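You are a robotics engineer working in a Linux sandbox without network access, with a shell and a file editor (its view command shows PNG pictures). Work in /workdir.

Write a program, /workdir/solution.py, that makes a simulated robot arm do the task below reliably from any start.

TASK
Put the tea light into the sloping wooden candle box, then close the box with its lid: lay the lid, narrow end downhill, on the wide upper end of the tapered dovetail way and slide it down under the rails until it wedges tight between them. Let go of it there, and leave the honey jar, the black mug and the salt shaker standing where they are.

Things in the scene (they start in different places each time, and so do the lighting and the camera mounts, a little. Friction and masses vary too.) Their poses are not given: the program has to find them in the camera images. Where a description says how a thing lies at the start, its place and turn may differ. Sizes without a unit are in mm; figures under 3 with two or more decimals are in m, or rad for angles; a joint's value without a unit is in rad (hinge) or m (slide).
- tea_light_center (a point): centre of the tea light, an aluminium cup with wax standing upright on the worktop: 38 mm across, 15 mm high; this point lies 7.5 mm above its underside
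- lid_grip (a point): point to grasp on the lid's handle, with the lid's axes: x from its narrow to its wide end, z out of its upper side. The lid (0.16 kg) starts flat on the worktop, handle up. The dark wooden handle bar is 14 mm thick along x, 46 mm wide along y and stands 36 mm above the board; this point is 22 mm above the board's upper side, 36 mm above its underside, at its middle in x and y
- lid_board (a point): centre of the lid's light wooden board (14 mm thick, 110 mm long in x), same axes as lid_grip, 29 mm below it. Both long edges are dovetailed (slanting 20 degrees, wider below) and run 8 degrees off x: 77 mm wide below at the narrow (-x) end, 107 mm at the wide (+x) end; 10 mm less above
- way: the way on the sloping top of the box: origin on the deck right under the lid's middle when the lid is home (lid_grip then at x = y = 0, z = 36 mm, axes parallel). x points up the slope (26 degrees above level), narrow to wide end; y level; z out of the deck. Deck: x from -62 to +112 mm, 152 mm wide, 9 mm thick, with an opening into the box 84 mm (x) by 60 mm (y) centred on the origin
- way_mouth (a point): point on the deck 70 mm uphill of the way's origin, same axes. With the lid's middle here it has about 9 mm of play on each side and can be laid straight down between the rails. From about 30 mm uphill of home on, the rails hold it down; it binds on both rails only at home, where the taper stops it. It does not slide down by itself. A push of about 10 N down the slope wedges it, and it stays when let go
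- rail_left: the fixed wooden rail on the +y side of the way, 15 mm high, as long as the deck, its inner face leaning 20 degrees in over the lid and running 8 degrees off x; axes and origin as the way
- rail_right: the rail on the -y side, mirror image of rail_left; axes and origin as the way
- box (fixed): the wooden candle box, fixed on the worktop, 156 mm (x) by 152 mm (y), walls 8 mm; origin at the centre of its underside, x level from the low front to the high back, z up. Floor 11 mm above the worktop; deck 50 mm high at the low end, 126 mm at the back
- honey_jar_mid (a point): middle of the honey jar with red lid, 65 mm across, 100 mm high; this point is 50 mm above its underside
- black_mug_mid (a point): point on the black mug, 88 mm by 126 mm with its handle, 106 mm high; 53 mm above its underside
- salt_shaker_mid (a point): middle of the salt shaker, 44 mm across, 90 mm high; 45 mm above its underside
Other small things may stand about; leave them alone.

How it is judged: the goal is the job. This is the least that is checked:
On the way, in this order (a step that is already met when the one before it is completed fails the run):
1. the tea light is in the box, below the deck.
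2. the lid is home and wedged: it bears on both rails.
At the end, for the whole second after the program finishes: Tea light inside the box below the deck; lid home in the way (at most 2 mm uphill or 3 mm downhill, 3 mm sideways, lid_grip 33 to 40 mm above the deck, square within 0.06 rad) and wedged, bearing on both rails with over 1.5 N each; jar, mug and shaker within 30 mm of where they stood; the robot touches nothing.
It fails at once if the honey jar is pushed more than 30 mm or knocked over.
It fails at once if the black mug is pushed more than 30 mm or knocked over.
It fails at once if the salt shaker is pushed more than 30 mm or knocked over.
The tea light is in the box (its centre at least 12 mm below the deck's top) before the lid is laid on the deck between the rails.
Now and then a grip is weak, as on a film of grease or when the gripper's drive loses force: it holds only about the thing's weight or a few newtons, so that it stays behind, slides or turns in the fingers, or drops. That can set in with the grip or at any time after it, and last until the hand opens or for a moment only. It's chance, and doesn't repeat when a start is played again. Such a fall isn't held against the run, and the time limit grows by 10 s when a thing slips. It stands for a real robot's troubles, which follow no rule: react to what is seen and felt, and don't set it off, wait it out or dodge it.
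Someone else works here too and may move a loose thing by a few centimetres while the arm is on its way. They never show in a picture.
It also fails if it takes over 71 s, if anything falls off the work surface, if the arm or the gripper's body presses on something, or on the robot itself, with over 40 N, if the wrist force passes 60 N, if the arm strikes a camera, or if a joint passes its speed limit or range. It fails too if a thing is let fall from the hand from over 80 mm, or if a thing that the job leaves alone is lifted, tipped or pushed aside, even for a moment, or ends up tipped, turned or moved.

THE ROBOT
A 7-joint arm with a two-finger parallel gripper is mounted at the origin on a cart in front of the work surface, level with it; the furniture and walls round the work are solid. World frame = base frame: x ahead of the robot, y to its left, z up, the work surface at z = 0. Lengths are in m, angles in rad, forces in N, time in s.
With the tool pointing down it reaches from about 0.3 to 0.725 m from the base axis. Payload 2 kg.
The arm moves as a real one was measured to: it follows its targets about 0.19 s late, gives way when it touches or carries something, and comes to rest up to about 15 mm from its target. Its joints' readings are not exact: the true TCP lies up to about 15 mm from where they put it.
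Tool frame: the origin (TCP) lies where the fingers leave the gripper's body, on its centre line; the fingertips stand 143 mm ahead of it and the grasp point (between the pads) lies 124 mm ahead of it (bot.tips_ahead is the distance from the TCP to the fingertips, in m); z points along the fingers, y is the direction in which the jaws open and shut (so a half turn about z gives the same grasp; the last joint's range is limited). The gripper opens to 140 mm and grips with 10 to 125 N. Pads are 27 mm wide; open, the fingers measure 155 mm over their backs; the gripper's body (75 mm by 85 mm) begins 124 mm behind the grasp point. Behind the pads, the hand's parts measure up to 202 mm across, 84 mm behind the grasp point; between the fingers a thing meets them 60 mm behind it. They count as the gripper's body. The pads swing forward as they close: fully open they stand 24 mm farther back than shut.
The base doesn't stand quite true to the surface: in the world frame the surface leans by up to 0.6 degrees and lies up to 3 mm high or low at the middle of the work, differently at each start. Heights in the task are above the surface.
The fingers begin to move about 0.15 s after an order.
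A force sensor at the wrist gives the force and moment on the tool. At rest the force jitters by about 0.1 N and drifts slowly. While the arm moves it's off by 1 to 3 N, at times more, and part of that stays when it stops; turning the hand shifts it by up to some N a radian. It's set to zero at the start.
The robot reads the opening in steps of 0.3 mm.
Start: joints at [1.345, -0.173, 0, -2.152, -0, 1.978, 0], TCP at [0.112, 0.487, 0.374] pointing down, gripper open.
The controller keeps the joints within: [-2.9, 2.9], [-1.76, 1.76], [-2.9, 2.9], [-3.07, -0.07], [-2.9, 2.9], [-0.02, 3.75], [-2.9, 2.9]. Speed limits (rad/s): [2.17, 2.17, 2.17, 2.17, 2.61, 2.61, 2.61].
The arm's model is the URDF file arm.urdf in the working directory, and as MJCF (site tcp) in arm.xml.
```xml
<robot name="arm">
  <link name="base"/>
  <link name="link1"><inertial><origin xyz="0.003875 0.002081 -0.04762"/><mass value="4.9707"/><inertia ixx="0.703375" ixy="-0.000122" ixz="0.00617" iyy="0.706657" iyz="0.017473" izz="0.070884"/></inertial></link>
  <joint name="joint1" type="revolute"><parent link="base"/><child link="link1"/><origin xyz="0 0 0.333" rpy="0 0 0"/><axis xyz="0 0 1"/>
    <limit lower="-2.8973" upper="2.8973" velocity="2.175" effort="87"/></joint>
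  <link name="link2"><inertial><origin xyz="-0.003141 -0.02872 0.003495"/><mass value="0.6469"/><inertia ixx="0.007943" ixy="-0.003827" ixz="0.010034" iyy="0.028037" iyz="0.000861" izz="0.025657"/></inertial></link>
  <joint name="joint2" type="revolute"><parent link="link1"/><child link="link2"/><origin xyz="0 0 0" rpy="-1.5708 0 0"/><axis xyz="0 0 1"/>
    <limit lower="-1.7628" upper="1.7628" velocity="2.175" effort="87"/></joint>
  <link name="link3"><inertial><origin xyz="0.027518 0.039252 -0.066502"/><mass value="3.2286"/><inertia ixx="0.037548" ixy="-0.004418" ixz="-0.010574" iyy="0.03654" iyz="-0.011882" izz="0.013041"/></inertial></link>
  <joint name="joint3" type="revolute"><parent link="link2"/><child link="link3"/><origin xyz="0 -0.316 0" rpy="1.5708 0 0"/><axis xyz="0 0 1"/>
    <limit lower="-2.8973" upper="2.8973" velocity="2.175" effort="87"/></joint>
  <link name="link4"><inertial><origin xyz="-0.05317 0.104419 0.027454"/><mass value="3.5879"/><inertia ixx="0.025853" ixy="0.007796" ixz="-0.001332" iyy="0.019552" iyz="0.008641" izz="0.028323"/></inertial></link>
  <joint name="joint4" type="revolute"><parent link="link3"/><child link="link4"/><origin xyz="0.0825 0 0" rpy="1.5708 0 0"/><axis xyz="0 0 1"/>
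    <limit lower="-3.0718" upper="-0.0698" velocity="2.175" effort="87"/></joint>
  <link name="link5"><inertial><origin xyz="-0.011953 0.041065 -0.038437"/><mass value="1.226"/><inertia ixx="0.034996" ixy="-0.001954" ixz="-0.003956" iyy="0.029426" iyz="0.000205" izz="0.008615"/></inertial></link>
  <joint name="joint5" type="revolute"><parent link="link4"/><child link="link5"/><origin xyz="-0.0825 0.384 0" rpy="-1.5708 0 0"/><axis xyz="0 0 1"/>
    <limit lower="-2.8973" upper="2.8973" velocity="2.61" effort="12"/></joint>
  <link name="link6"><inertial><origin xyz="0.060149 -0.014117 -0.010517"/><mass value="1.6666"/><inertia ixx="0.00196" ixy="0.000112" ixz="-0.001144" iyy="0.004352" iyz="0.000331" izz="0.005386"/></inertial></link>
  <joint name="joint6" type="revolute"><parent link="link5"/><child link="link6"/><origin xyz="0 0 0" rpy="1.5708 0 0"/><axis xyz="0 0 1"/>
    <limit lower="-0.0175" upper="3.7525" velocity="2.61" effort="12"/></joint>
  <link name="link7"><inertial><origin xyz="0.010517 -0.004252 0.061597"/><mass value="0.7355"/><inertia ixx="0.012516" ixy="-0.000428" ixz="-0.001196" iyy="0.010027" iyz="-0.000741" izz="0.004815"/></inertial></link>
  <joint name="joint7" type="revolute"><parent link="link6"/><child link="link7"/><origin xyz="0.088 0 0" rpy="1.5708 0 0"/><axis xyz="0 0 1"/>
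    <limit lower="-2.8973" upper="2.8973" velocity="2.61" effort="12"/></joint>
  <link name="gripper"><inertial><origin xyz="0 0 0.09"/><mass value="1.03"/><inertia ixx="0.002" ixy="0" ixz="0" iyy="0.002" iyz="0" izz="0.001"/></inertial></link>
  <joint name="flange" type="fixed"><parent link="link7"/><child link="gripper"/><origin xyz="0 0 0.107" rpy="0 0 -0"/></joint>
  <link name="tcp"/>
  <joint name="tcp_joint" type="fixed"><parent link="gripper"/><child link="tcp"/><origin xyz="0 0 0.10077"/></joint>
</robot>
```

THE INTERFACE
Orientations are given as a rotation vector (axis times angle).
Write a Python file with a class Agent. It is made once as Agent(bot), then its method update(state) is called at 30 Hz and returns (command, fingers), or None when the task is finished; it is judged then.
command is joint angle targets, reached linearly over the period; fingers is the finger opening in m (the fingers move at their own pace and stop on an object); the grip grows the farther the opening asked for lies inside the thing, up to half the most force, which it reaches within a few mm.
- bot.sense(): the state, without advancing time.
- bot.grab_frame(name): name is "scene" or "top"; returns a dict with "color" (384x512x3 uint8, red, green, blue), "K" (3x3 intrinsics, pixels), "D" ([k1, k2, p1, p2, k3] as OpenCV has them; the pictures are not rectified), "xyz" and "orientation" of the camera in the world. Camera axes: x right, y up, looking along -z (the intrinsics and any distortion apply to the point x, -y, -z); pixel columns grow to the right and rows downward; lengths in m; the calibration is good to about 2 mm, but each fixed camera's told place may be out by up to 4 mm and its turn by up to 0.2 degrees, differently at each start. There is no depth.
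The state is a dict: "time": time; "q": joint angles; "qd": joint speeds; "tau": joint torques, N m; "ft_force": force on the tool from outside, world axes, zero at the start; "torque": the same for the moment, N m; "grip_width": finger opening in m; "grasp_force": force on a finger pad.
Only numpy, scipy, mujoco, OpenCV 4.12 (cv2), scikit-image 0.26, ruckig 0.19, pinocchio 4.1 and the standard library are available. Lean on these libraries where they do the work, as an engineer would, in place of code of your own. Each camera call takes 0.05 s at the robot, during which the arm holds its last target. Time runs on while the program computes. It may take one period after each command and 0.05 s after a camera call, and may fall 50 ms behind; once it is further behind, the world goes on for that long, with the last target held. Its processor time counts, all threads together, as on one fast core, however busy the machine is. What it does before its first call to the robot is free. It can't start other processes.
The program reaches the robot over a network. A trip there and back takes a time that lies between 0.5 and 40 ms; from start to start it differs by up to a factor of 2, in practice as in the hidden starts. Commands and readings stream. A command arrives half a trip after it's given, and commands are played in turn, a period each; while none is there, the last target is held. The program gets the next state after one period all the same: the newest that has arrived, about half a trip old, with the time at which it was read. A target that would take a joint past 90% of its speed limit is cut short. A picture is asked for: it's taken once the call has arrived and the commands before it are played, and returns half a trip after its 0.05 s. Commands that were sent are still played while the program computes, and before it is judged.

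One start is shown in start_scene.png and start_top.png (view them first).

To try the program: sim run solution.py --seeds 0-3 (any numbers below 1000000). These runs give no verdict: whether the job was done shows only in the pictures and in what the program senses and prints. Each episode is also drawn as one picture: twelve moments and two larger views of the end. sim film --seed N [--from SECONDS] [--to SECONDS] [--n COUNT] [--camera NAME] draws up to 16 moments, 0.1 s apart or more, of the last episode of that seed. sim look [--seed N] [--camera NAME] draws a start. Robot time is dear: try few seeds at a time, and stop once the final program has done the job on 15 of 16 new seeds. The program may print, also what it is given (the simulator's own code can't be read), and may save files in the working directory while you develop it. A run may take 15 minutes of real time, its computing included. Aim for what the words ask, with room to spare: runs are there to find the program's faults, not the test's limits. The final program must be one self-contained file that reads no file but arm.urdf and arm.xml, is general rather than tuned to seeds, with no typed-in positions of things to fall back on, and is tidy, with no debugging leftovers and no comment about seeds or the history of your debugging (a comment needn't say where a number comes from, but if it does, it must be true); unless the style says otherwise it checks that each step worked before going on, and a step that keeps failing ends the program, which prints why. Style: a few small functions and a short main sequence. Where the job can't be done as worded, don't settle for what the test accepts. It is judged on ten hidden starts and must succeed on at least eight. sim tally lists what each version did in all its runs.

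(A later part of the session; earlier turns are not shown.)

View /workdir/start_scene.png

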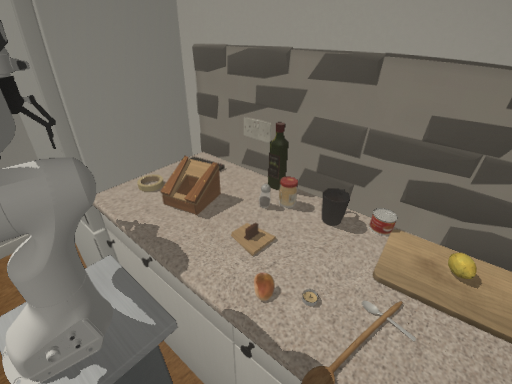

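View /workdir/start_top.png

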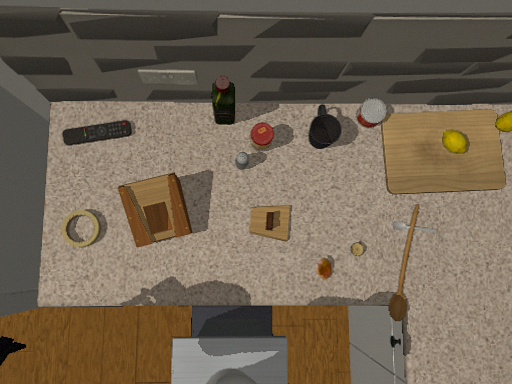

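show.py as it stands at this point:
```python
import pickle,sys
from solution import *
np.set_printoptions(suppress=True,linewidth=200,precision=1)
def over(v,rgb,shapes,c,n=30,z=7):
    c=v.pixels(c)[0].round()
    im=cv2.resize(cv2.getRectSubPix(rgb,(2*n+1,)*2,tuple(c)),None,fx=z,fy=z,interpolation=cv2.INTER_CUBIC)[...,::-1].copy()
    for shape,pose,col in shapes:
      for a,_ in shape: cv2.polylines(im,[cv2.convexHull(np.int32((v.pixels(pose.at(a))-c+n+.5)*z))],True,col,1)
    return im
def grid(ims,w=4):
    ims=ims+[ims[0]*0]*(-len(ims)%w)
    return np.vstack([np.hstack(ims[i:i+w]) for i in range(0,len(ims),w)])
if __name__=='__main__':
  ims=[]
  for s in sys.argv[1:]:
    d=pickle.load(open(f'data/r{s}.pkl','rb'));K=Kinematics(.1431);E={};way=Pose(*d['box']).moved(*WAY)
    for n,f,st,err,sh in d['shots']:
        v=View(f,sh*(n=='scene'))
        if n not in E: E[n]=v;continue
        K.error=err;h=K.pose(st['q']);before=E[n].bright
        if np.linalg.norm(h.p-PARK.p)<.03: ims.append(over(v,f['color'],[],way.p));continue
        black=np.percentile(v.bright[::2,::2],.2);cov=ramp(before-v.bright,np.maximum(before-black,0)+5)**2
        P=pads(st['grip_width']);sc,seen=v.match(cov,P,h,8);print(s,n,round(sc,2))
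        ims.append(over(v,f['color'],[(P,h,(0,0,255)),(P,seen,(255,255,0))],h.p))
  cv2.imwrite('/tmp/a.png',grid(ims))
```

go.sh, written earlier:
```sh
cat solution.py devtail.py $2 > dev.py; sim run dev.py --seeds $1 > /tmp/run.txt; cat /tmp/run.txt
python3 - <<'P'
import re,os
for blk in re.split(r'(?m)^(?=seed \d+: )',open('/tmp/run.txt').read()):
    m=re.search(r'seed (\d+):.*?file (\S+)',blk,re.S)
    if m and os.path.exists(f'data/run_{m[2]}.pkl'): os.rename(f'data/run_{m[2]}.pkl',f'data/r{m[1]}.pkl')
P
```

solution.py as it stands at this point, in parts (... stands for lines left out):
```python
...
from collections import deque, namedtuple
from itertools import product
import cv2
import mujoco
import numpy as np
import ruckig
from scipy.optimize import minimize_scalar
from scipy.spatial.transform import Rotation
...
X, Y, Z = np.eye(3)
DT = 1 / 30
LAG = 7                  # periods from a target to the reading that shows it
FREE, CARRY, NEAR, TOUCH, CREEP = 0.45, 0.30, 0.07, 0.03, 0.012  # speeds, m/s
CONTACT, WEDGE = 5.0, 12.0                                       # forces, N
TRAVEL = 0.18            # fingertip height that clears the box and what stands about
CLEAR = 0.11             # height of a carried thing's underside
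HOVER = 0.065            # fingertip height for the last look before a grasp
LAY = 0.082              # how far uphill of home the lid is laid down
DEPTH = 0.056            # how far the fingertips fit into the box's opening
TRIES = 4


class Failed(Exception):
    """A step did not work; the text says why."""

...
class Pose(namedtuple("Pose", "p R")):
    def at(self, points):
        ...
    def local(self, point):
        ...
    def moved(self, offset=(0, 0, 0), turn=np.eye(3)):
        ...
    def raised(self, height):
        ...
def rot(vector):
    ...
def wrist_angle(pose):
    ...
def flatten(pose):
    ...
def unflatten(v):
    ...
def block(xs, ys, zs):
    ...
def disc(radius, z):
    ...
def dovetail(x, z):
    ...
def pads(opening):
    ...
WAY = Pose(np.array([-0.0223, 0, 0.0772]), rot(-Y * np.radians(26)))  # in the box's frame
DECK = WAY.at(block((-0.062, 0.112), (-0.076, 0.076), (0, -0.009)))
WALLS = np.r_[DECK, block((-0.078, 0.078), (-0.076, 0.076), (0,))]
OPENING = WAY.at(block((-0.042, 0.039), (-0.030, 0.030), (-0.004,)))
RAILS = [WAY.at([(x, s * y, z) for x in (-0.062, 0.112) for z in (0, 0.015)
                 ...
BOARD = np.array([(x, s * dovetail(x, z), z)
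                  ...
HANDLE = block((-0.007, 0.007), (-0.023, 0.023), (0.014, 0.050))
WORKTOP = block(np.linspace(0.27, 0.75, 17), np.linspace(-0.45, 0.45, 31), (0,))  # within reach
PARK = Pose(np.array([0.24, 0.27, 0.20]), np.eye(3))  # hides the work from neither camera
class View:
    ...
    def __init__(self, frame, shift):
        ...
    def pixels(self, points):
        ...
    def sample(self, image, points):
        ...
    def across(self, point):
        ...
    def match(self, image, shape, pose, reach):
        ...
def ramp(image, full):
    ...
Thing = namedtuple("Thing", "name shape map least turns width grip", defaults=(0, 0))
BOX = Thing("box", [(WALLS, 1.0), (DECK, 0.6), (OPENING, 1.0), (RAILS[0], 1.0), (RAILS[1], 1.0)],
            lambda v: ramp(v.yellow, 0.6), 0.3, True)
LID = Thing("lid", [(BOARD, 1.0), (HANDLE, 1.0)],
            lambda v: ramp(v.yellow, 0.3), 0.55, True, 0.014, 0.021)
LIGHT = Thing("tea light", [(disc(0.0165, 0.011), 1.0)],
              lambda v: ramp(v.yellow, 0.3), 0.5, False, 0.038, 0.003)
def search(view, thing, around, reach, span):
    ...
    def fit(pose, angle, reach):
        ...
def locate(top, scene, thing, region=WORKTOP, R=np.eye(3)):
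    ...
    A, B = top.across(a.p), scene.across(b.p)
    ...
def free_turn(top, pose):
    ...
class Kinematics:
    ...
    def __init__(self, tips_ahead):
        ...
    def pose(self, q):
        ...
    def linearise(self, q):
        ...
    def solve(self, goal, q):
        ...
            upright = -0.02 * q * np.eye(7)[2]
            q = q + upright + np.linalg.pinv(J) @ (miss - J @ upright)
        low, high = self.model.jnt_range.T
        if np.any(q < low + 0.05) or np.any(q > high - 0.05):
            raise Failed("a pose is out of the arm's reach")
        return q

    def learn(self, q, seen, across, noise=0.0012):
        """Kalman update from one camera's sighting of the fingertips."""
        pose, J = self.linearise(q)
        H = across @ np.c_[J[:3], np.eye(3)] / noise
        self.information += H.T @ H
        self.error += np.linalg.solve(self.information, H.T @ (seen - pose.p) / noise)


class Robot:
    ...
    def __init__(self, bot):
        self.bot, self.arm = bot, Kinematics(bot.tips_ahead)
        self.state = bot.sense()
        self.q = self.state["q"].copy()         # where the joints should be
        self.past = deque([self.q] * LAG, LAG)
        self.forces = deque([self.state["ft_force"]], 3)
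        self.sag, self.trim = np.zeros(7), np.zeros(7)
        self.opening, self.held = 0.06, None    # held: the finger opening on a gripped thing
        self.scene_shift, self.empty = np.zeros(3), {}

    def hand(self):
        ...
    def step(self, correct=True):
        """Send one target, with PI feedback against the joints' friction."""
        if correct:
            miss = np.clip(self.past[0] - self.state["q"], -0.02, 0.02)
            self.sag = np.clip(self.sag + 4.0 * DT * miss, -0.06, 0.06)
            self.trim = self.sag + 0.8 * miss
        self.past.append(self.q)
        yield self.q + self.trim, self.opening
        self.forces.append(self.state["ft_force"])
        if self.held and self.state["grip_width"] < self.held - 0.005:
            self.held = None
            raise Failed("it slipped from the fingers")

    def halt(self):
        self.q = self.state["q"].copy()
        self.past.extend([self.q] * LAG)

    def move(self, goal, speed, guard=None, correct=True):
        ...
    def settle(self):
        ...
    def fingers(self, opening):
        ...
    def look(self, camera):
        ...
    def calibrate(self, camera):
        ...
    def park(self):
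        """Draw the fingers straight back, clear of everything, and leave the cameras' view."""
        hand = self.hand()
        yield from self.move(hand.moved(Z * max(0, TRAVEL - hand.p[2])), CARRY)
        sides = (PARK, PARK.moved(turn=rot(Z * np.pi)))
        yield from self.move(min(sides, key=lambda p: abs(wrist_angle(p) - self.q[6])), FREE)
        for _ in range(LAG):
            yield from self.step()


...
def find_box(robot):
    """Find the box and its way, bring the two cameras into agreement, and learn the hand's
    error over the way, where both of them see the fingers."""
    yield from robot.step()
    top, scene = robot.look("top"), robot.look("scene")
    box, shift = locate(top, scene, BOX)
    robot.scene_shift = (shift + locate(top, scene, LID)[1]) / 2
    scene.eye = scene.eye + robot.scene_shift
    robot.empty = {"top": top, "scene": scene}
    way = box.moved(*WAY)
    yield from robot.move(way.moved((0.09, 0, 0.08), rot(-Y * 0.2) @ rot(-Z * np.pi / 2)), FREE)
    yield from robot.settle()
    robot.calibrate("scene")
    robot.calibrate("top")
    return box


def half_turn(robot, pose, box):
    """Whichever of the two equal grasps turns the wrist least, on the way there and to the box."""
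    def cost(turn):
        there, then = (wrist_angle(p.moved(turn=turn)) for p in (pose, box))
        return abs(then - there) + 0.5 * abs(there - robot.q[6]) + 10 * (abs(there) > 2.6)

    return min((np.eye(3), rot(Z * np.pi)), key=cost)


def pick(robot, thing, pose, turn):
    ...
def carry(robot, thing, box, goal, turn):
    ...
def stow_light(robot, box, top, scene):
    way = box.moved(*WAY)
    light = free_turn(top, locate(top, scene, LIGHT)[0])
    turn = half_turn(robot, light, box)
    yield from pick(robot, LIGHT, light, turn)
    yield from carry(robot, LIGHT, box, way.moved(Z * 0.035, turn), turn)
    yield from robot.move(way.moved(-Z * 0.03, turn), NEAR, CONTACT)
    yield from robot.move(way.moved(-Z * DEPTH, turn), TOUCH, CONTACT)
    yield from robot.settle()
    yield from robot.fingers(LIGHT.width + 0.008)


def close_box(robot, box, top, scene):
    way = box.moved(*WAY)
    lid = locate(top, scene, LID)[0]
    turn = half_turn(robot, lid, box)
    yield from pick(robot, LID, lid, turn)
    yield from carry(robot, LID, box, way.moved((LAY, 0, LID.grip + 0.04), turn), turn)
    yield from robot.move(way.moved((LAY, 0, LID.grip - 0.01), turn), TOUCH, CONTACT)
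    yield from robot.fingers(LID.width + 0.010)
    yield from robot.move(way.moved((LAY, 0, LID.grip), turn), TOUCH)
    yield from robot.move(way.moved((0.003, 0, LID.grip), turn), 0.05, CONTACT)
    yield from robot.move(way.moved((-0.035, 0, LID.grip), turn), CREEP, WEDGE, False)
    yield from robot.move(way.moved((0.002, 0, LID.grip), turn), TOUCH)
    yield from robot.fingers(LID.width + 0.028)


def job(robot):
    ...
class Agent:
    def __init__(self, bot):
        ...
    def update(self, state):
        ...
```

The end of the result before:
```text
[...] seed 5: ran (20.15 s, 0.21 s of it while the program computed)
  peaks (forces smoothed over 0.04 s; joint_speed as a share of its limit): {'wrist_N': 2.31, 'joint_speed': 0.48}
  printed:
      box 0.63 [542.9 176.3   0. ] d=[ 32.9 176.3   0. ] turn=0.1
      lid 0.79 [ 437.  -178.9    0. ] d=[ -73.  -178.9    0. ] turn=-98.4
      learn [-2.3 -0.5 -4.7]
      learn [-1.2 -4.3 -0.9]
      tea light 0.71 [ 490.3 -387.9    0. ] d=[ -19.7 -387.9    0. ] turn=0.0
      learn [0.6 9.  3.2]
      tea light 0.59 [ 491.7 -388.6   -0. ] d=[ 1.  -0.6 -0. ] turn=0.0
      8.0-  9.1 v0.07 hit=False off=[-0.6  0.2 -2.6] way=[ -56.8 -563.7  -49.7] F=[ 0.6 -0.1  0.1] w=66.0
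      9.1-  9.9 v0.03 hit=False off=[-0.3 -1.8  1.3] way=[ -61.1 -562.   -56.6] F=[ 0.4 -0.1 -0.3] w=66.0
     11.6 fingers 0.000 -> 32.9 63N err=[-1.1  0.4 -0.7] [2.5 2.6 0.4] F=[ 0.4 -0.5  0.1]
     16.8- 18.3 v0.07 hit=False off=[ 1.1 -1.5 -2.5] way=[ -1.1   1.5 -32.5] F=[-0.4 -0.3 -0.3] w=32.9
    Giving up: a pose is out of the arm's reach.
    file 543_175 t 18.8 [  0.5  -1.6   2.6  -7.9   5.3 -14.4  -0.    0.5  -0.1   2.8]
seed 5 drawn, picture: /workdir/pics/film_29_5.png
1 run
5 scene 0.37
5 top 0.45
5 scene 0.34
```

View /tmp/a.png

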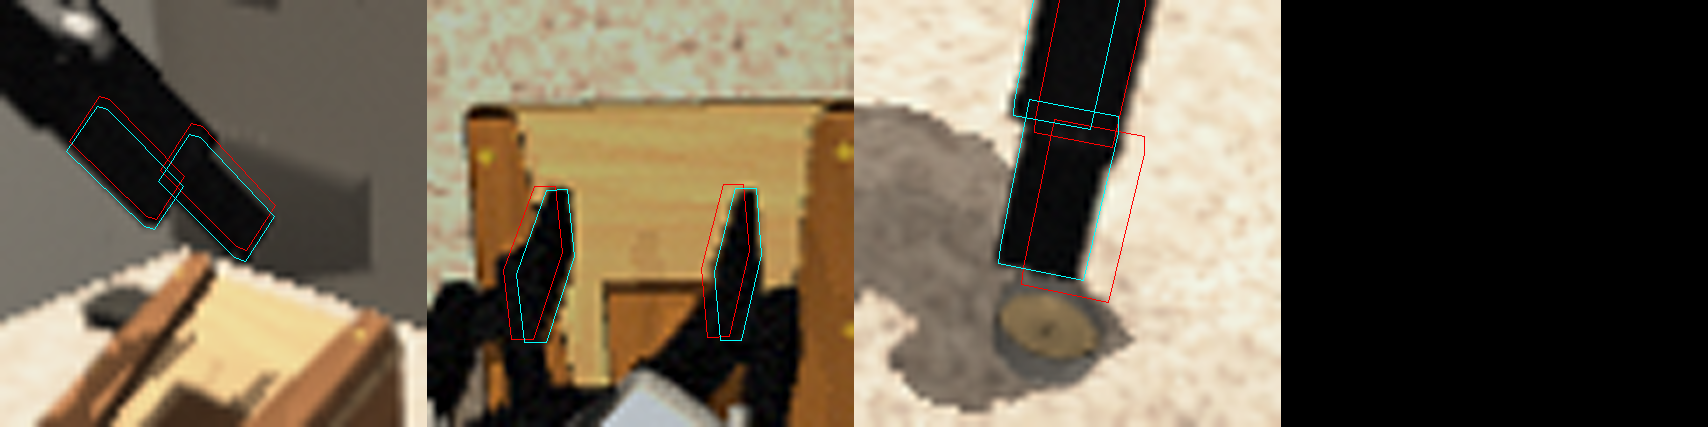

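```bash
cd /workdir; cat > t4.py <<'E'
from solution import *
import pickle
np.set_printoptions(suppress=True,precision=2,linewidth=200)
d=pickle.load(open('data/r5.pkl','rb'))
for st,q,r,h,g in d['log'][::12]+d['log'][-2:]: print(round(st['time'],1),q,((h[0]-g[0])*1e3).round(1))
class K2(Kinematics):
    def solve(self, goal, q):
        for _ in range(2):
            pose, J = self.linearise(q)
            miss = np.r_[goal.p - pose.p, Rotation.from_matrix(goal.R @ pose.R.T).as_rotvec()]
            u = -0.02 * (q-REST)*W
            q = q + u + np.linalg.pinv(J) @ (miss - J @ u)
        return q
REST=np.array([0,0,0,-2,0,2,0])
for W in ([0,0,1,0,0,0,0],[0,0,1,0,1,0,0],[0,0,.5,0,1,0,0],[0,0,1,1,1,1,0]):
 W=np.array(W);K=K2(.1431);print(W)
 for xy,yaw in [((.48,.2),.3),((.48,.2),-.15),((.54,.17),0),((.53,.1),.4),((.53,.1),-.15),((.52,.28),-.15),((.65,.25),-.15),((.66,.1),.4)]:
  for fl in(0,np.pi):
   box=Pose(np.r_[xy,0],rot(Z*yaw));way=box.moved(*WAY);T=rot(Z*fl)
   q=np.array([1.345, -0.173, 0, -2.152, -0, 1.978, 0]);Q=[]
   for g in (way.moved((0.09, 0, 0.08), rot(-Y * 0.2) @ rot(-Z * np.pi / 2)),Pose(np.array([.5,-.2,.1]),np.eye(3)),box.moved((-.12,-.03,.11),T),way.moved(Z*.035,T),way.moved(-Z*.056,T),way.moved(Z*.11,T),way.moved((.08,0,.02),T),way.moved((-.03,0,.02),T)):
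    a=flatten(K.pose(q));b=flatten(g)
    for t in np.linspace(0,1,60): q=K.solve(unflatten(a+t*(b-a)),q);Q.append(q)
   Q=np.array(Q);print(xy,yaw,Q.min(0)[2:],Q.max(0)[2:],np.abs(np.diff(Q,axis=0)).max().round(3))
E
python3 t4.py
```

```text
0.0 [ 1.35 -0.17  0.   -2.15  0.    1.98 -0.  ] [0. 0. 0.]
0.7 [ 1.31 -0.23 -0.01 -2.22 -0.05  2.    0.07] [-3.3  2.5 -0.2]
1.1 [ 1.16 -0.37 -0.05 -2.41 -0.24  2.12  0.31] [-4.8 11.1 -1.2]
1.5 [ 0.94 -0.44 -0.09 -2.56 -0.44  2.32  0.54] [-11.4   5.4   0.3]
1.9 [ 0.66 -0.38 -0.13 -2.63 -0.67  2.63  0.82] [-11.    5.8   2.4]
2.3 [ 0.43 -0.25 -0.12 -2.59 -0.9   2.87  1.1 ] [-15.6   5.2   1.6]
2.7 [ 0.4  -0.24 -0.11 -2.59 -0.91  2.89  1.12] [ 0.3  1.5 -4.1]
3.1 [ 0.4  -0.24 -0.11 -2.59 -0.91  2.89  1.12] [ 2.9  2.5 -1.3]
3.6 [ 0.4  -0.25 -0.11 -2.59 -0.89  2.89  1.1 ] [1.2 0.8 0.1]
4.0 [ 0.44 -0.34 -0.32 -2.66 -0.55  2.83  0.8 ] [ 5.2  6.2 -0.5]
4.5 [ 0.37 -0.36 -0.53 -2.56 -0.25  2.61  0.55] [-0.5 10.  -0.4]
4.8 [ 0.21 -0.16 -0.62 -2.29 -0.02  2.35  0.43] [-7.2 21.2  5.5]
5.2 [-0.06  0.17 -0.59 -1.9   0.14  2.09  0.42] [ 0.3 24.1 12.7]
5.7 [-0.23  0.27 -0.48 -1.76  0.14  2.01  0.47] [0.6 6.9 1.9]
6.0 [-0.32  0.3  -0.37 -1.82  0.13  2.11  0.47] [ 7.6  2.  -4. ]
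6.5 [-0.4   0.38 -0.28 -1.89  0.13  2.26  0.47] [ 3.3 -1.  15.8]
6.8 [-0.42  0.38 -0.26 -1.89  0.13  2.26  0.47] [-0.3 -0.8 -6.9]
7.2 [-0.42  0.38 -0.26 -1.89  0.13  2.26  0.47] [ 4.5 -0.6  3.5]
7.7 [-0.45  0.39 -0.23 -1.89  0.11  2.28  0.48] [0.2 1.  0.2]
8.1 [-0.5   0.39 -0.19 -1.9   0.09  2.3   0.49] [-4.1  3.7  2. ]
8.5 [-0.53  0.43 -0.15 -1.91  0.08  2.36  0.5 ] [0.9 0.6 4.4]
8.9 [-0.56  0.46 -0.12 -1.91  0.07  2.39  0.51] [-1.4 -0.5 -1.4]
9.3 [-0.58  0.46 -0.1  -1.91  0.06  2.39  0.51] [ 1.3 -0.2 -2.6]
9.7 [-0.6   0.47 -0.08 -1.92  0.05  2.41  0.52] [ 0.6 -0.2  5.9]
10.1 [-0.6   0.47 -0.07 -1.92  0.04  2.41  0.52] [-1.5  0.6 -2.2]
10.5 [-0.6   0.47 -0.07 -1.92  0.04  2.41  0.52] [ 0.7  0.3 -1.1]
10.9 [-0.6   0.47 -0.07 -1.92  0.04  2.41  0.52] [ 1.1 -0.1 -0.7]
11.3 [-0.6   0.47 -0.07 -1.92  0.04  2.41  0.52] [ 1.9 -0.6  0.3]
11.7 [-0.61  0.47 -0.07 -1.92  0.04  2.41  0.52] [ 1.9 -0.6  0.2]
12.1 [-0.62  0.37 -0.06 -1.89  0.02  2.28  0.53] [  1.2  -2.3 -11.4]
12.5 [-0.63  0.31 -0.05 -1.85  0.01  2.19  0.54] [ 0.5 -0.7  5.3]
12.9 [-0.6   0.24 -0.03 -1.95  0.    2.22  0.61] [-3.5  1.5 -1.9]
13.3 [-0.51  0.04  0.03 -2.22 -0.01  2.29  0.85] [ 14.9 -17.7  -1.7]
13.7 [-0.39 -0.12  0.12 -2.41  0.01  2.31  1.11] [  8.6 -13.8   5.8]
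14.1 [-0.25 -0.22  0.22 -2.51  0.06  2.32  1.4 ] [-0.9 -8.2 -3.4]
14.5 [-0.08 -0.23  0.32 -2.51  0.09  2.31  1.71] [  1.8 -14.5   0.2]
14.9 [ 0.02 -0.21  0.3  -2.49  0.08  2.31  1.84] [-3.3 -7.7  0.2]
15.3 [ 0.09 -0.23  0.27 -2.56  0.03  2.47  1.9 ] [-3.6  0.1  0.9]
15.7 [ 0.03 -0.22  0.35 -2.68 -0.28  2.87  2.21] [ 0.4  0.5 -1.4]
16.1 [ 0.01 -0.2   0.35 -2.69 -0.42  2.93  2.33] [-5.8  0.8 -1.1]
16.5 [ 0.01 -0.2   0.35 -2.69 -0.42  2.93  2.33] [-1.5 -2.5  1.2]
16.9 [ 0.02 -0.2   0.34 -2.69 -0.43  2.93  2.34] [-0.   0.9  0.4]
17.3 [ 0.   -0.1   0.32 -2.65 -0.63  2.97  2.49] [-2.5 -2.6  4.2]
17.7 [ 0.01  0.01  0.26 -2.59 -0.88  3.    2.69] [-3.1  0.8  0.3]
18.1 [ 0.07  0.05  0.19 -2.56 -0.98  3.01  2.76] [ 0.2 -2.2  0.7]
18.5 [ 0.11  0.07  0.15 -2.54 -1.01  3.01  2.79] [ 1.6  1.7 -2.1]
18.8 [ 0.13  0.11  0.11 -2.52 -1.07  3.02  2.84] [-1.2 -1.9  3.8]
18.8 [ 0.13  0.11  0.11 -2.52 -1.07  3.02  2.84] [-1.3 -1.6  3. ]
[0 0 1 0 0 0 0]
(0.48, 0.2) 0.3 [-0.89 -2.97 -1.42  1.98 -2.03] [ 0.72 -2.15  0.1   3.2   0.62] 0.121
(0.48, 0.2) 0.3 [-0.89 -2.97 -0.74  1.98 -2.03] [ 2.03 -2.15  0.1   3.28  2.3 ] 0.245
(0.48, 0.2) -0.15 [-0.83 -2.79 -1.18  1.98 -2.02] [ 0.25 -2.15  0.1   2.89  1.45] 0.061
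(0.48, 0.2) -0.15 [-0.83 -2.79 -1.18  1.98 -2.02] [ 0.34 -2.15  0.14  2.89  3.24] 0.078
(0.54, 0.17) 0 [-0.7  -2.74 -1.15  1.98 -2.  ] [ 0.17 -2.15  0.07  3.03  1.14] 0.069
(0.54, 0.17) 0 [-0.7  -2.74 -1.16  1.98 -2.  ] [ 0.22 -2.15  0.07  3.03  2.92] 0.069
(0.53, 0.1) 0.4 [-0.83 -2.87 -0.41  1.98 -2.91] [ 0.06 -2.15  1.28  3.1   0.15] 0.043
(0.53, 0.1) 0.4 [-0.83 -2.87 -0.41  1.98 -2.01] [ 0.07 -2.15  1.27  3.1   1.22] 0.058
(0.53, 0.1) -0.15 [-0.7  -2.82 -1.25  1.98 -2.  ] [ 0.21 -2.15  0.07  3.02  1.2 ] 0.065
(0.53, 0.1) -0.15 [-0.7  -2.82 -1.25  1.98 -2.  ] [ 0.27 -2.15  0.07  3.02  3.04] 0.07
(0.52, 0.28) -0.15 [-0.72 -2.6  -0.98  1.98 -2.01] [ 0.13 -2.15  0.08  2.8   1.53] 0.063
(0.52, 0.28) -0.15 [-0.72 -2.6  -0.98  1.98 -2.01] [ 0.26 -2.15  0.08  2.8   3.16] 0.078
(0.65, 0.25) -0.15 [-0.35 -2.41 -0.82  1.98 -1.98] [ 0.11 -1.96  0.04  2.82  1.26] 0.063
(0.65, 0.25) -0.15 [-0.35 -2.41 -0.82  1.98 -1.98] [ 0.07 -1.96  0.04  2.82  2.8 ] 0.072
(0.66, 0.1) 0.4 [-0.7  -2.6  -0.32  1.98 -2.4 ] [ 0.09 -2.12  0.82  3.02  0.05] 0.116
(0.66, 0.1) 0.4 [-0.7  -2.6  -0.32  1.98 -1.98] [ 0.08 -2.12  0.82  3.02  1.21] 0.116
[0 0 1 0 1 0 0]
(0.48, 0.2) 0.3 [-0.62 -2.98 -0.45  1.98 -2.  ] [ 2.06 -2.15  0.06  3.28  0.47] 0.183
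(0.48, 0.2) 0.3 [-0.62 -2.98 -0.45  1.98 -2.  ] [ 2.06 -2.15  0.12  3.28  2.03] 0.183
(0.48, 0.2) -0.15 [-0.55 -2.81 -1.19  1.98 -1.99] [ 0.43 -2.15  0.07  2.88  1.39] 0.063
(0.48, 0.2) -0.15 [-0.55 -2.81 -1.19  1.98 -1.99] [ 0.5  -2.15  0.17  2.88  3.24] 0.073
(0.54, 0.17) 0 [-0.49 -2.76 -1.16  1.98 -1.99] [ 0.3  -2.15  0.05  3.03  1.07] 0.073
(0.54, 0.17) 0 [-0.49 -2.76 -1.16  1.98 -1.99] [ 0.34 -2.15  0.07  3.03  2.92] 0.073
(0.53, 0.1) 0.4 [-0.68 -2.89 -0.33  1.98 -2.93] [-0.   -2.15  1.3   3.09  0.13] 0.047
(0.53, 0.1) 0.4 [-0.68 -2.89 -0.33  1.98 -2.  ] [ 0.09 -2.15  1.3   3.09  1.21] 0.057
(0.53, 0.1) -0.15 [-0.45 -2.84 -1.27  1.98 -1.98] [ 0.46 -2.15  0.04  3.01  1.11] 0.068
(0.53, 0.1) -0.15 [-0.45 -2.84 -1.27  1.98 -1.98] [ 0.51 -2.15  0.09  3.01  3.05] 0.068
(0.52, 0.28) -0.15 [-0.55 -2.61 -0.95  1.98 -1.99] [ 0.18 -2.15  0.06  2.81  1.52] 0.065
(0.52, 0.28) -0.15 [-0.55 -2.61 -0.95  1.98 -1.99] [ 0.3  -2.15  0.06  2.81  3.15] 0.076
(0.65, 0.25) -0.15 [-0.35 -2.41 -0.82  1.98 -1.98] [ 0.11 -1.97  0.04  2.87  1.26] 0.063
(0.65, 0.25) -0.15 [-0.35 -2.41 -0.82  1.98 -1.98] [ 0.07 -1.97  0.04  2.87  2.74] 0.072
(0.66, 0.1) 0.4 [-0.62 -2.6  -0.28  1.98 -2.37] [ 0.29 -2.12  0.81  3.05  0.05] 0.105
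(0.66, 0.1) 0.4 [-0.62 -2.6  -0.28  1.98 -1.98] [ 0.28 -2.12  0.81  3.05  1.21] 0.105
[0.  0.  0.5 0.  1.  0.  0. ]
(0.48, 0.2) 0.3 [-0.79 -2.98 -0.46  1.98 -2.02] [ 2.06 -2.15  0.1   3.28  0.48] 0.182
(0.48, 0.2) 0.3 [-0.79 -2.98 -0.46  1.98 -2.02] [ 2.07 -2.15  0.1   3.28  1.97] 0.182
(0.48, 0.2) -0.15 [-0.67 -2.83 -1.21  1.98 -2.01] [ 0.61 -2.15  0.08  2.89  1.38] 0.063
(0.48, 0.2) -0.15 [-0.67 -2.83 -1.22  1.98 -2.01] [ 0.81 -2.15  0.13  2.91  3.26] 0.075
(0.54, 0.17) 0 [-0.62 -2.77 -1.18  1.98 -2.  ] [ 0.37 -2.15  0.07  3.02  1.07] 0.073
(0.54, 0.17) 0 [-0.62 -2.77 -1.19  1.98 -2.  ] [ 0.44 -2.15  0.07  3.01  2.95] 0.073
(0.53, 0.1) 0.4 [-0.88 -2.9  -0.35  1.98 -2.96] [-0.   -2.15  1.36  3.11  0.14] 0.06
(0.53, 0.1) 0.4 [-0.88 -2.9  -0.35  1.98 -2.03] [-0.   -2.15  1.34  3.11  1.26] 0.06
(0.53, 0.1) -0.15 [-0.56 -2.86 -1.29  1.98 -2.  ] [ 0.61 -2.15  0.06  3.02  1.11] 0.068
(0.53, 0.1) -0.15 [-0.56 -2.86 -1.31  1.98 -2.  ] [ 0.74 -2.15  0.06  3.03  3.08] 0.069
(0.52, 0.28) -0.15 [-0.7  -2.61 -0.96  1.98 -2.01] [ 0.15 -2.15  0.09  2.81  1.52] 0.064
(0.52, 0.28) -0.15 [-0.7  -2.61 -0.97  1.98 -2.01] [ 0.24 -2.15  0.09  2.8   3.16] 0.078
(0.65, 0.25) -0.15 [-0.49 -2.4  -0.81  1.98 -1.99] [ 0.01 -1.97  0.06  2.88  1.26] 0.062
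(0.65, 0.25) -0.15 [-0.49 -2.4  -0.81  1.98 -1.99] [-0.   -1.97  0.06  2.88  2.69] 0.073
(0.66, 0.1) 0.4 [-0.74 -2.6  -0.3   1.98 -2.35] [ 0.33 -2.12  0.82  3.05  0.05] 0.12
(0.66, 0.1) 0.4 [-0.74 -2.6  -0.3   1.98 -2.  ] [ 0.31 -2.12  0.82  3.05  1.18] 0.12
[0 0 1 1 1 1 0]
(0.48, 0.2) 0.3 [-0.7  -2.98 -0.52  1.98 -2.  ] [ 2.05 -2.15  0.07  3.28  0.52] 0.184
(0.48, 0.2) 0.3 [-0.7  -2.98 -0.52  1.98 -2.  ] [ 2.06 -2.15  0.12  3.28  2.07] 0.183
(0.48, 0.2) -0.15 [-0.65 -2.8  -1.18  1.98 -2.  ] [ 0.33 -2.15  0.07  2.89  1.41] 0.062
(0.48, 0.2) -0.15 [-0.65 -2.8  -1.19  1.98 -2.  ] [ 0.4  -2.15  0.16  2.88  3.24] 0.074
(0.54, 0.17) 0 [-0.56 -2.75 -1.15  1.98 -1.99] [ 0.24 -2.15  0.06  3.03  1.1 ] 0.071
(0.54, 0.17) 0 [-0.56 -2.75 -1.16  1.98 -1.99] [ 0.28 -2.15  0.06  3.03  2.92] 0.071
(0.53, 0.1) 0.4 [-0.72 -2.88 -0.36  1.98 -2.92] [-0.   -2.15  1.29  3.09  0.14] 0.045
(0.53, 0.1) 0.4 [-0.72 -2.88 -0.36  1.98 -2.  ] [ 0.08 -2.15  1.29  3.09  1.21] 0.057
(0.53, 0.1) -0.15 [-0.54 -2.83 -1.26  1.98 -1.99] [ 0.35 -2.15  0.05  3.01  1.15] 0.067
(0.53, 0.1) -0.15 [-0.54 -2.83 -1.26  1.98 -1.99] [ 0.4  -2.15  0.09  3.01  3.05] 0.068
(0.52, 0.28) -0.15 [-0.61 -2.6  -0.96  1.98 -2.  ] [ 0.16 -2.15  0.07  2.81  1.52] 0.064
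(0.52, 0.28) -0.15 [-0.61 -2.6  -0.97  1.98 -2.  ] [ 0.29 -2.15  0.07  2.8   3.15] 0.077
(0.65, 0.25) -0.15 [-0.35 -2.41 -0.82  1.98 -1.98] [ 0.11 -1.96  0.04  2.85  1.26] 0.063
(0.65, 0.25) -0.15 [-0.35 -2.41 -0.82  1.98 -1.98] [ 0.07 -1.96  0.04  2.85  2.76] 0.072
(0.66, 0.1) 0.4 [-0.64 -2.6  -0.29  1.98 -2.38] [ 0.21 -2.12  0.81  3.04  0.05] 0.109
(0.66, 0.1) 0.4 [-0.64 -2.6  -0.29  1.98 -1.98] [ 0.2  -2.12  0.81  3.04  1.21] 0.109
```

```bash
cd /workdir; cat > t5.py <<'E'
import pickle,numpy as np
from scipy.optimize import least_squares
from scipy.signal import lfilter
np.set_printoptions(suppress=True,precision=3,linewidth=200)
log,_=pickle.load(open('data/exp_a56e0f.pkl','rb'))
L1=[(st,q) for st,q,w in log if 9.5<st['time']<18]
L2=[(st,r[0]) for st,q,r,h,g in pickle.load(open('data/r5.pkl','rb'))['log'] if r is not None]
for L in (L1,L2):
  Q=np.array([s['q'] for s,_ in L]);C=np.array([c for _,c in L]);V=np.array([s['qd'] for s,_ in L])
  for j in range(7):
    best=[]
    for d in range(1,7):
        # velocity = (cmd delayed - q - friction*sign)/tau
        e=(C[:-d,j]-Q[d:,j]);v=V[d:,j];m=np.abs(v)>.03
        A=np.c_[v,np.sign(v),v*0+1][m];x,*_=np.linalg.lstsq(A,e[m],rcond=None)
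        best.append((np.std(A@x-e[m]).round(4),d,x))
    print(j,*min(best,key=lambda b:b[0]),' d=3:',best[2][0],best[2][2])
E
python3 t5.py
```

```text
0 0.0052 3 [0.11  0.014 0.002]  d=3: 0.0052 [0.11  0.014 0.002]
1 0.0026 6 [ 0.106  0.02  -0.013]  d=3: 0.011 [ 0.196  0.022 -0.012]
2 0.0098 6 [0.051 0.006 0.   ]  d=3: 0.0122 [0.148 0.005 0.001]
3 0.0042 4 [ 0.142  0.021 -0.006]  d=3: 0.0067 [ 0.173  0.022 -0.005]
4 0.0018 4 [ 0.09   0.024 -0.001]  d=3: 0.0042 [0.124 0.022 0.001]
5 0.0039 2 [ 0.164  0.022 -0.001]  d=3: 0.0039 [ 0.13   0.022 -0.001]
6 0.0061 3 [ 0.148  0.017 -0.007]  d=3: 0.0061 [ 0.148  0.017 -0.007]
0 0.0074 4 [0.078 0.015 0.   ]  d=3: 0.008 [0.111 0.015 0.   ]
1 0.0099 6 [ 0.119  0.008 -0.011]  d=3: 0.0193 [ 0.211  0.008 -0.011]
2 0.01 6 [0.03  0.008 0.002]  d=3: 0.0114 [0.126 0.008 0.001]
3 0.0114 5 [ 0.139  0.009 -0.004]  d=3: 0.0154 [ 0.203  0.01  -0.003]
4 0.0045 4 [0.091 0.022 0.001]  d=3: 0.0057 [0.124 0.023 0.001]
5 0.0082 4 [ 0.097  0.023 -0.002]  d=3: 0.0103 [ 0.13   0.023 -0.002]
6 0.0081 5 [ 0.062  0.025 -0.002]  d=3: 0.0102 [ 0.125  0.026 -0.002]
```

```bash
cd /workdir; python3 - <<'E'
s=open('solution.py').read()
a=s.index('    def solve(self, goal, q):');b=s.index('    def learn(')
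s=s[:a]+'''    def solve(self, goal, q):
        """Joint angles near q for the goal. The elbow swivels only to spare other joints."""
        low, high = (self.model.jnt_range + (0.03, -0.03)).T
        for _ in range(3):
            pose, J = self.linearise(q)
            miss = np.r_[goal.p - pose.p, Rotation.from_matrix(goal.R @ pose.R.T).as_rotvec()]
            ease = np.array([1, 1, 0.25, 1, 0.6, 1, 1]) * np.clip(np.minimum(q - low, high - q) * 3, 0.1, 1)
            q = np.clip(q + ease * np.linalg.lstsq(J * ease, miss)[0], low, high)
        if np.linalg.norm(miss) > 0.02:
            raise Failed("a pose is out of the arm's reach")
        return q

    def effort(self, q, poses):
        """How far the last joint turns on a trip through the poses; more if it nears its limit."""
        turns = [q[6]]
        try:
            for goal in poses:
                for v in np.linspace(flatten(self.pose(q)), flatten(goal), 16):
                    q = self.solve(unflatten(v), q)
                turns.append(q[6])
        except Failed:
            return np.inf
        return np.abs(np.diff(turns)).sum() + 20 * max(0, np.abs(turns).max() - 2.5)

'''+s[b:]
a=s.index('def half_turn(');b=s.index('def pick(')
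s=s[:a]+'''def best_turn(robot, *poses):
    """Whichever of the two equal grasps takes the wrist through the poses more easily."""
    return min((np.eye(3), rot(Z * np.pi)),
               key=lambda turn: robot.arm.effort(robot.q, [p.moved(turn=turn) for p in poses]))


'''+s[b:]
s=s.replace('''    way = box.moved(*WAY)
    light = free''','''    way = box.moved(*WAY).moved(turn=rot(Y * 0.17))
    light = free''')
s=s.replace("half_turn(robot, light, box)","best_turn(robot, light, way, way.moved(-Z * DEPTH))")
s=s.replace("half_turn(robot, lid, box)","best_turn(robot, lid, way.moved(X * LAY), way)")
s=s.replace("DEPTH = 0.056","DEPTH = 0.050")
s=s.replace('''        sides = (PARK, PARK.moved(turn=rot(Z * np.pi)))
        yield from self.move(min(sides, key=lambda p: abs(wrist_angle(p) - self.q[6])), FREE)
''','''        yield from self.move(PARK.moved(turn=best_turn(self, PARK)), FREE)
''')
s=s.replace("self.past = deque([self.q] * LAG, LAG)","self.past, self.due = deque([self.q] * 3, 3), self.q")
s=s.replace('''        if correct:
            miss = np.clip(self.past[0] - self.state["q"], -0.02, 0.02)
            self.sag = np.clip(self.sag + 4.0 * DT * miss, -0.06, 0.06)
''','''        self.due = self.due + 0.24 * (self.past[0] - self.due)
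        if correct:
            miss = np.clip(self.due - self.state["q"], -0.02, 0.02)
            gain = 4.0 / (1 + (self.state["qd"] / 0.2) ** 2)
            self.sag = np.clip(self.sag + gain * DT * miss, -0.06, 0.06)
''')
s=s.replace('''        self.q = self.state["q"].copy()
        self.past.extend([self.q] * LAG)''','''        self.q = self.due = self.state["q"].copy()
        self.past.extend([self.q] * 3)''')
open('solution.py','w').write(s)
E
sed -i 's/ro.past\[0\]/ro.due/' devtail.py
cat > t4.py <<'E'
from solution import *
np.set_printoptions(suppress=True,precision=2,linewidth=200)
K=Kinematics(.1431)
for xy,yaw in [((.48,.2),.35),((.48,.2),-.15),((.54,.17),0),((.52,.1),.4),((.52,.1),-.15),((.52,.28),-.15),((.65,.25),-.15),((.66,.1),.4)]:
  for fl in(0,np.pi):
   box=Pose(np.r_[xy,0],rot(Z*yaw));way=box.moved(*WAY);T=rot(Z*fl);w2=way.moved(turn=rot(Y*.17))
   q=np.array([1.345, -0.173, 0, -2.152, -0, 1.978, 0]);Q=[];o=''
   for i,g in enumerate((way.moved((0.09, 0, 0.08), rot(-Y * 0.2) @ rot(-Z * np.pi / 2)),Pose(np.array([.5,-.2,.1]),np.eye(3)),box.moved((-.12,-.03,.11),T),w2.moved(Z*.035,T),w2.moved(-Z*.05,T),w2.moved(Z*.11,T),PARK,Pose(np.array([.5,-.2,.1]),np.eye(3)),box.moved((-.12,-.03,.13),T),way.moved((.08,0,.06),T),way.moved((.08,0,.02),T),way.moved((-.025,0,.02),T),way.moved(Z*.12,T),PARK)):
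    a=flatten(K.pose(q));b=flatten(g)
    try:
      for t in np.linspace(0,1,60): q=K.solve(unflatten(a+t*(b-a)),q);Q.append(q)
    except Failed: o+=f' X{i}'
   Q=np.array(Q);print(xy,yaw,Q.min(0)[2:],Q.max(0)[2:],np.abs(np.diff(Q,axis=0)).max().round(3),o)
E
python3 t4.py
```

```text
(0.48, 0.2) 0.35 [-0.27 -2.96 -0.45  1.98 -1.97] [-0.   -2.15  0.1   3.09  0.32] 0.069 
(0.48, 0.2) 0.35 [-0.34 -2.95 -0.49  1.98 -1.98] [-0.   -2.15  0.1   3.09  2.  ] 0.069 
(0.48, 0.2) -0.15 [-0.21 -2.78 -0.94  1.98 -1.97] [ 0.04 -2.15  0.02  2.83  1.42] 0.07 
(0.48, 0.2) -0.15 [-0.26 -2.8  -0.94  1.98 -1.97] [ 0.39 -2.15  0.03  2.83  2.87] 0.073 
(0.54, 0.17) 0 [-0.2  -2.75 -0.87  1.98 -1.97] [ 0.03 -2.15  0.03  2.94  1.09] 0.078 
(0.54, 0.17) 0 [-0.27 -2.75 -0.87  1.98 -1.97] [ 0.03 -2.15  0.03  2.93  2.66] 0.078 
(0.52, 0.1) 0.4 [-0.28 -2.92 -0.21  1.98 -2.15] [-0.   -2.15  0.43  3.06  0.1 ] 0.076 
(0.52, 0.1) 0.4 [-0.35 -2.92 -0.24  1.98 -1.98] [-0.   -2.15  0.43  3.06  1.33] 0.076 
(0.52, 0.1) -0.15 [-0.19 -2.85 -0.88  1.98 -1.97] [ 0.03 -2.15  0.02  2.91  1.13] 0.074 
(0.52, 0.1) -0.15 [-0.26 -2.84 -0.88  1.98 -1.97] [ 0.03 -2.15  0.03  2.91  2.74] 0.074 
(0.52, 0.28) -0.15 [-0.2  -2.71 -0.94  1.98 -1.97] [ 0.01 -2.15  0.02  2.73  1.52] 0.07 
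(0.52, 0.28) -0.15 [-0.28 -2.71 -0.94  1.98 -1.97] [ 0.01 -2.15  0.03  2.73  2.87] 0.074  X11
(0.65, 0.25) -0.15 [-0.14 -2.71 -0.86  1.98 -1.96] [-0.   -1.96  0.02  2.75  1.29] 0.065 
(0.65, 0.25) -0.15 [-0.24 -2.71 -0.86  1.98 -1.97] [-0.   -1.97  0.03  2.76  2.74] 0.071 
(0.66, 0.1) 0.4 [-0.18 -2.71 -0.17  1.98 -2.4 ] [ 0.   -2.09  0.76  2.94  0.02] 0.065 
(0.66, 0.1) 0.4 [-0.25 -2.71 -0.17  1.98 -1.97] [-0.   -2.09  0.76  2.94  1.2 ] 0.065
```

```bash
cd /workdir; bash go.sh 5; python3 show.py 5
```

View /tmp/a.png

```text
seed 5: ran (49.38 s, 0.33 s of it while the program computed)
  peaks (forces smoothed over 0.04 s; joint_speed as a share of its limit): {'wrist_N': 23.77, 'joint_speed': 0.74}
  printed:
      box 0.63 [542.9 176.3   0. ] d=[ 32.9 176.3   0. ] turn=0.1
      lid 0.79 [ 437.  -178.9    0. ] d=[ -73.  -178.9    0. ] turn=-98.4
      learn [-2.3 -0.5 -4.7]
      learn [-2.4 -4.3 -1.1]
      tea light 0.71 [ 490.3 -387.9    0. ] d=[ -19.7 -387.9    0. ] turn=0.0
      learn [0.7 9.  3.2]
      tea light 0.59 [ 491. -389.   -0.] d=[ 0.2 -0.6  0. ] turn=0.0
      8.0-  9.1 v0.07 hit=False off=[ 0.4  0.5 -2.6] way=[ -58.2 -564.7  -49. ] F=[ 0.3 -0.4 -0. ] w=66.0
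      9.1-  9.9 v0.03 hit=False off=[ 0.7 -0.4 -1.5] way=[ -63.5 -564.   -58.6] F=[ 0.1 -0.3 -0.1] w=66.0
     11.6 fingers 0.000 -> 32.9 63N err=[-0.7  1.2 -0.2] [3.6 1.8 0. ] F=[ 0.6 -0.6 -0.1]
     16.5- 17.9 v0.07 hit=False off=[ 0.1  0.1 -2.6] way=[ -5.7  -0.1 -32.1] F=[ 0.1 -1.  -1. ] w=32.9
     17.9- 19.0 v0.03 hit=False off=[ 1.1  0.6 -0.8] way=[ -9.7  -0.6 -49.9] F=[-0.3 -0.9 -0.6] w=32.9
     20.3 fingers 0.046 -> 45.9 0N err=[-1.5 -0.2 -0.3] [-1.5  2.9 -0.2] F=[ 0.1 -0.7  0.1]
      lid 0.78 [ 437.  -178.9    0. ] d=[ -73.  -178.9    0. ] turn=-98.4
      learn [0.3 0.3 0.5]
      lid 0.54 [ 438.  -178.6   -0.1] d=[-0.7  0.7  0. ] turn=-0.4
     27.2- 28.0 v0.07 hit=False off=[ 0.6 -1.4 -3.8] way=[ -99.3 -353.9  -10.5] F=[ 0.2 -0.4 -0.1] w=41.9
     28.0- 28.8 v0.03 hit=False off=[-0.1 -1.1 -1. ] way=[-103.  -353.3  -18.9] F=[-0.1 -0.4 -0.6] w=41.9
     30.4 fingers 0.000 -> 11.8 63N err=[ 0.2  1.3 -0.5] [ 3.6 -1.3  0.1] F=[ 0.4  0.1 -1.9]
     35.8- 37.5 v0.03 hit=True off=[1.1 0.8 9.1] way=[83.1  0.8 20.1] F=[-1.6 -0.5  1.7] w=11.8
     37.9 fingers 0.024 -> 24.1 1N err=[0. 0. 0.] [0. 0. 0.] F=[-1.4 -0.2 -0.4]
     38.2- 40.2 v0.05 hit=False off=[-1.3  0.8  0.9] way=[ 1.7  0.8 21.9] F=[-0. -0.  0.] w=24.1
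     40.2- 43.7 v0.012 hit=False off=[27.9  0.2  0.2] way=[-7.1  0.2 21.2] F=[ 9.6  0.1 -7.5] w=24.1
     45.6 fingers 0.042 -> 41.9 1N err=[-9.6  0.9  3.8] [-0.2  2.8  1.2] F=[ 1.  -1.2  1.2]
    file 543_175 t 47.9 [  0.1  -1.9   2.7  -9.1   5.6 -14.2  -0.    0.2  -0.    3.8]
seed 5 drawn, picture: /workdir/pics/film_30_5.png
1 run
5 scene 0.39
5 top 0.44
5 scene 0.35
5 scene 0.43
```

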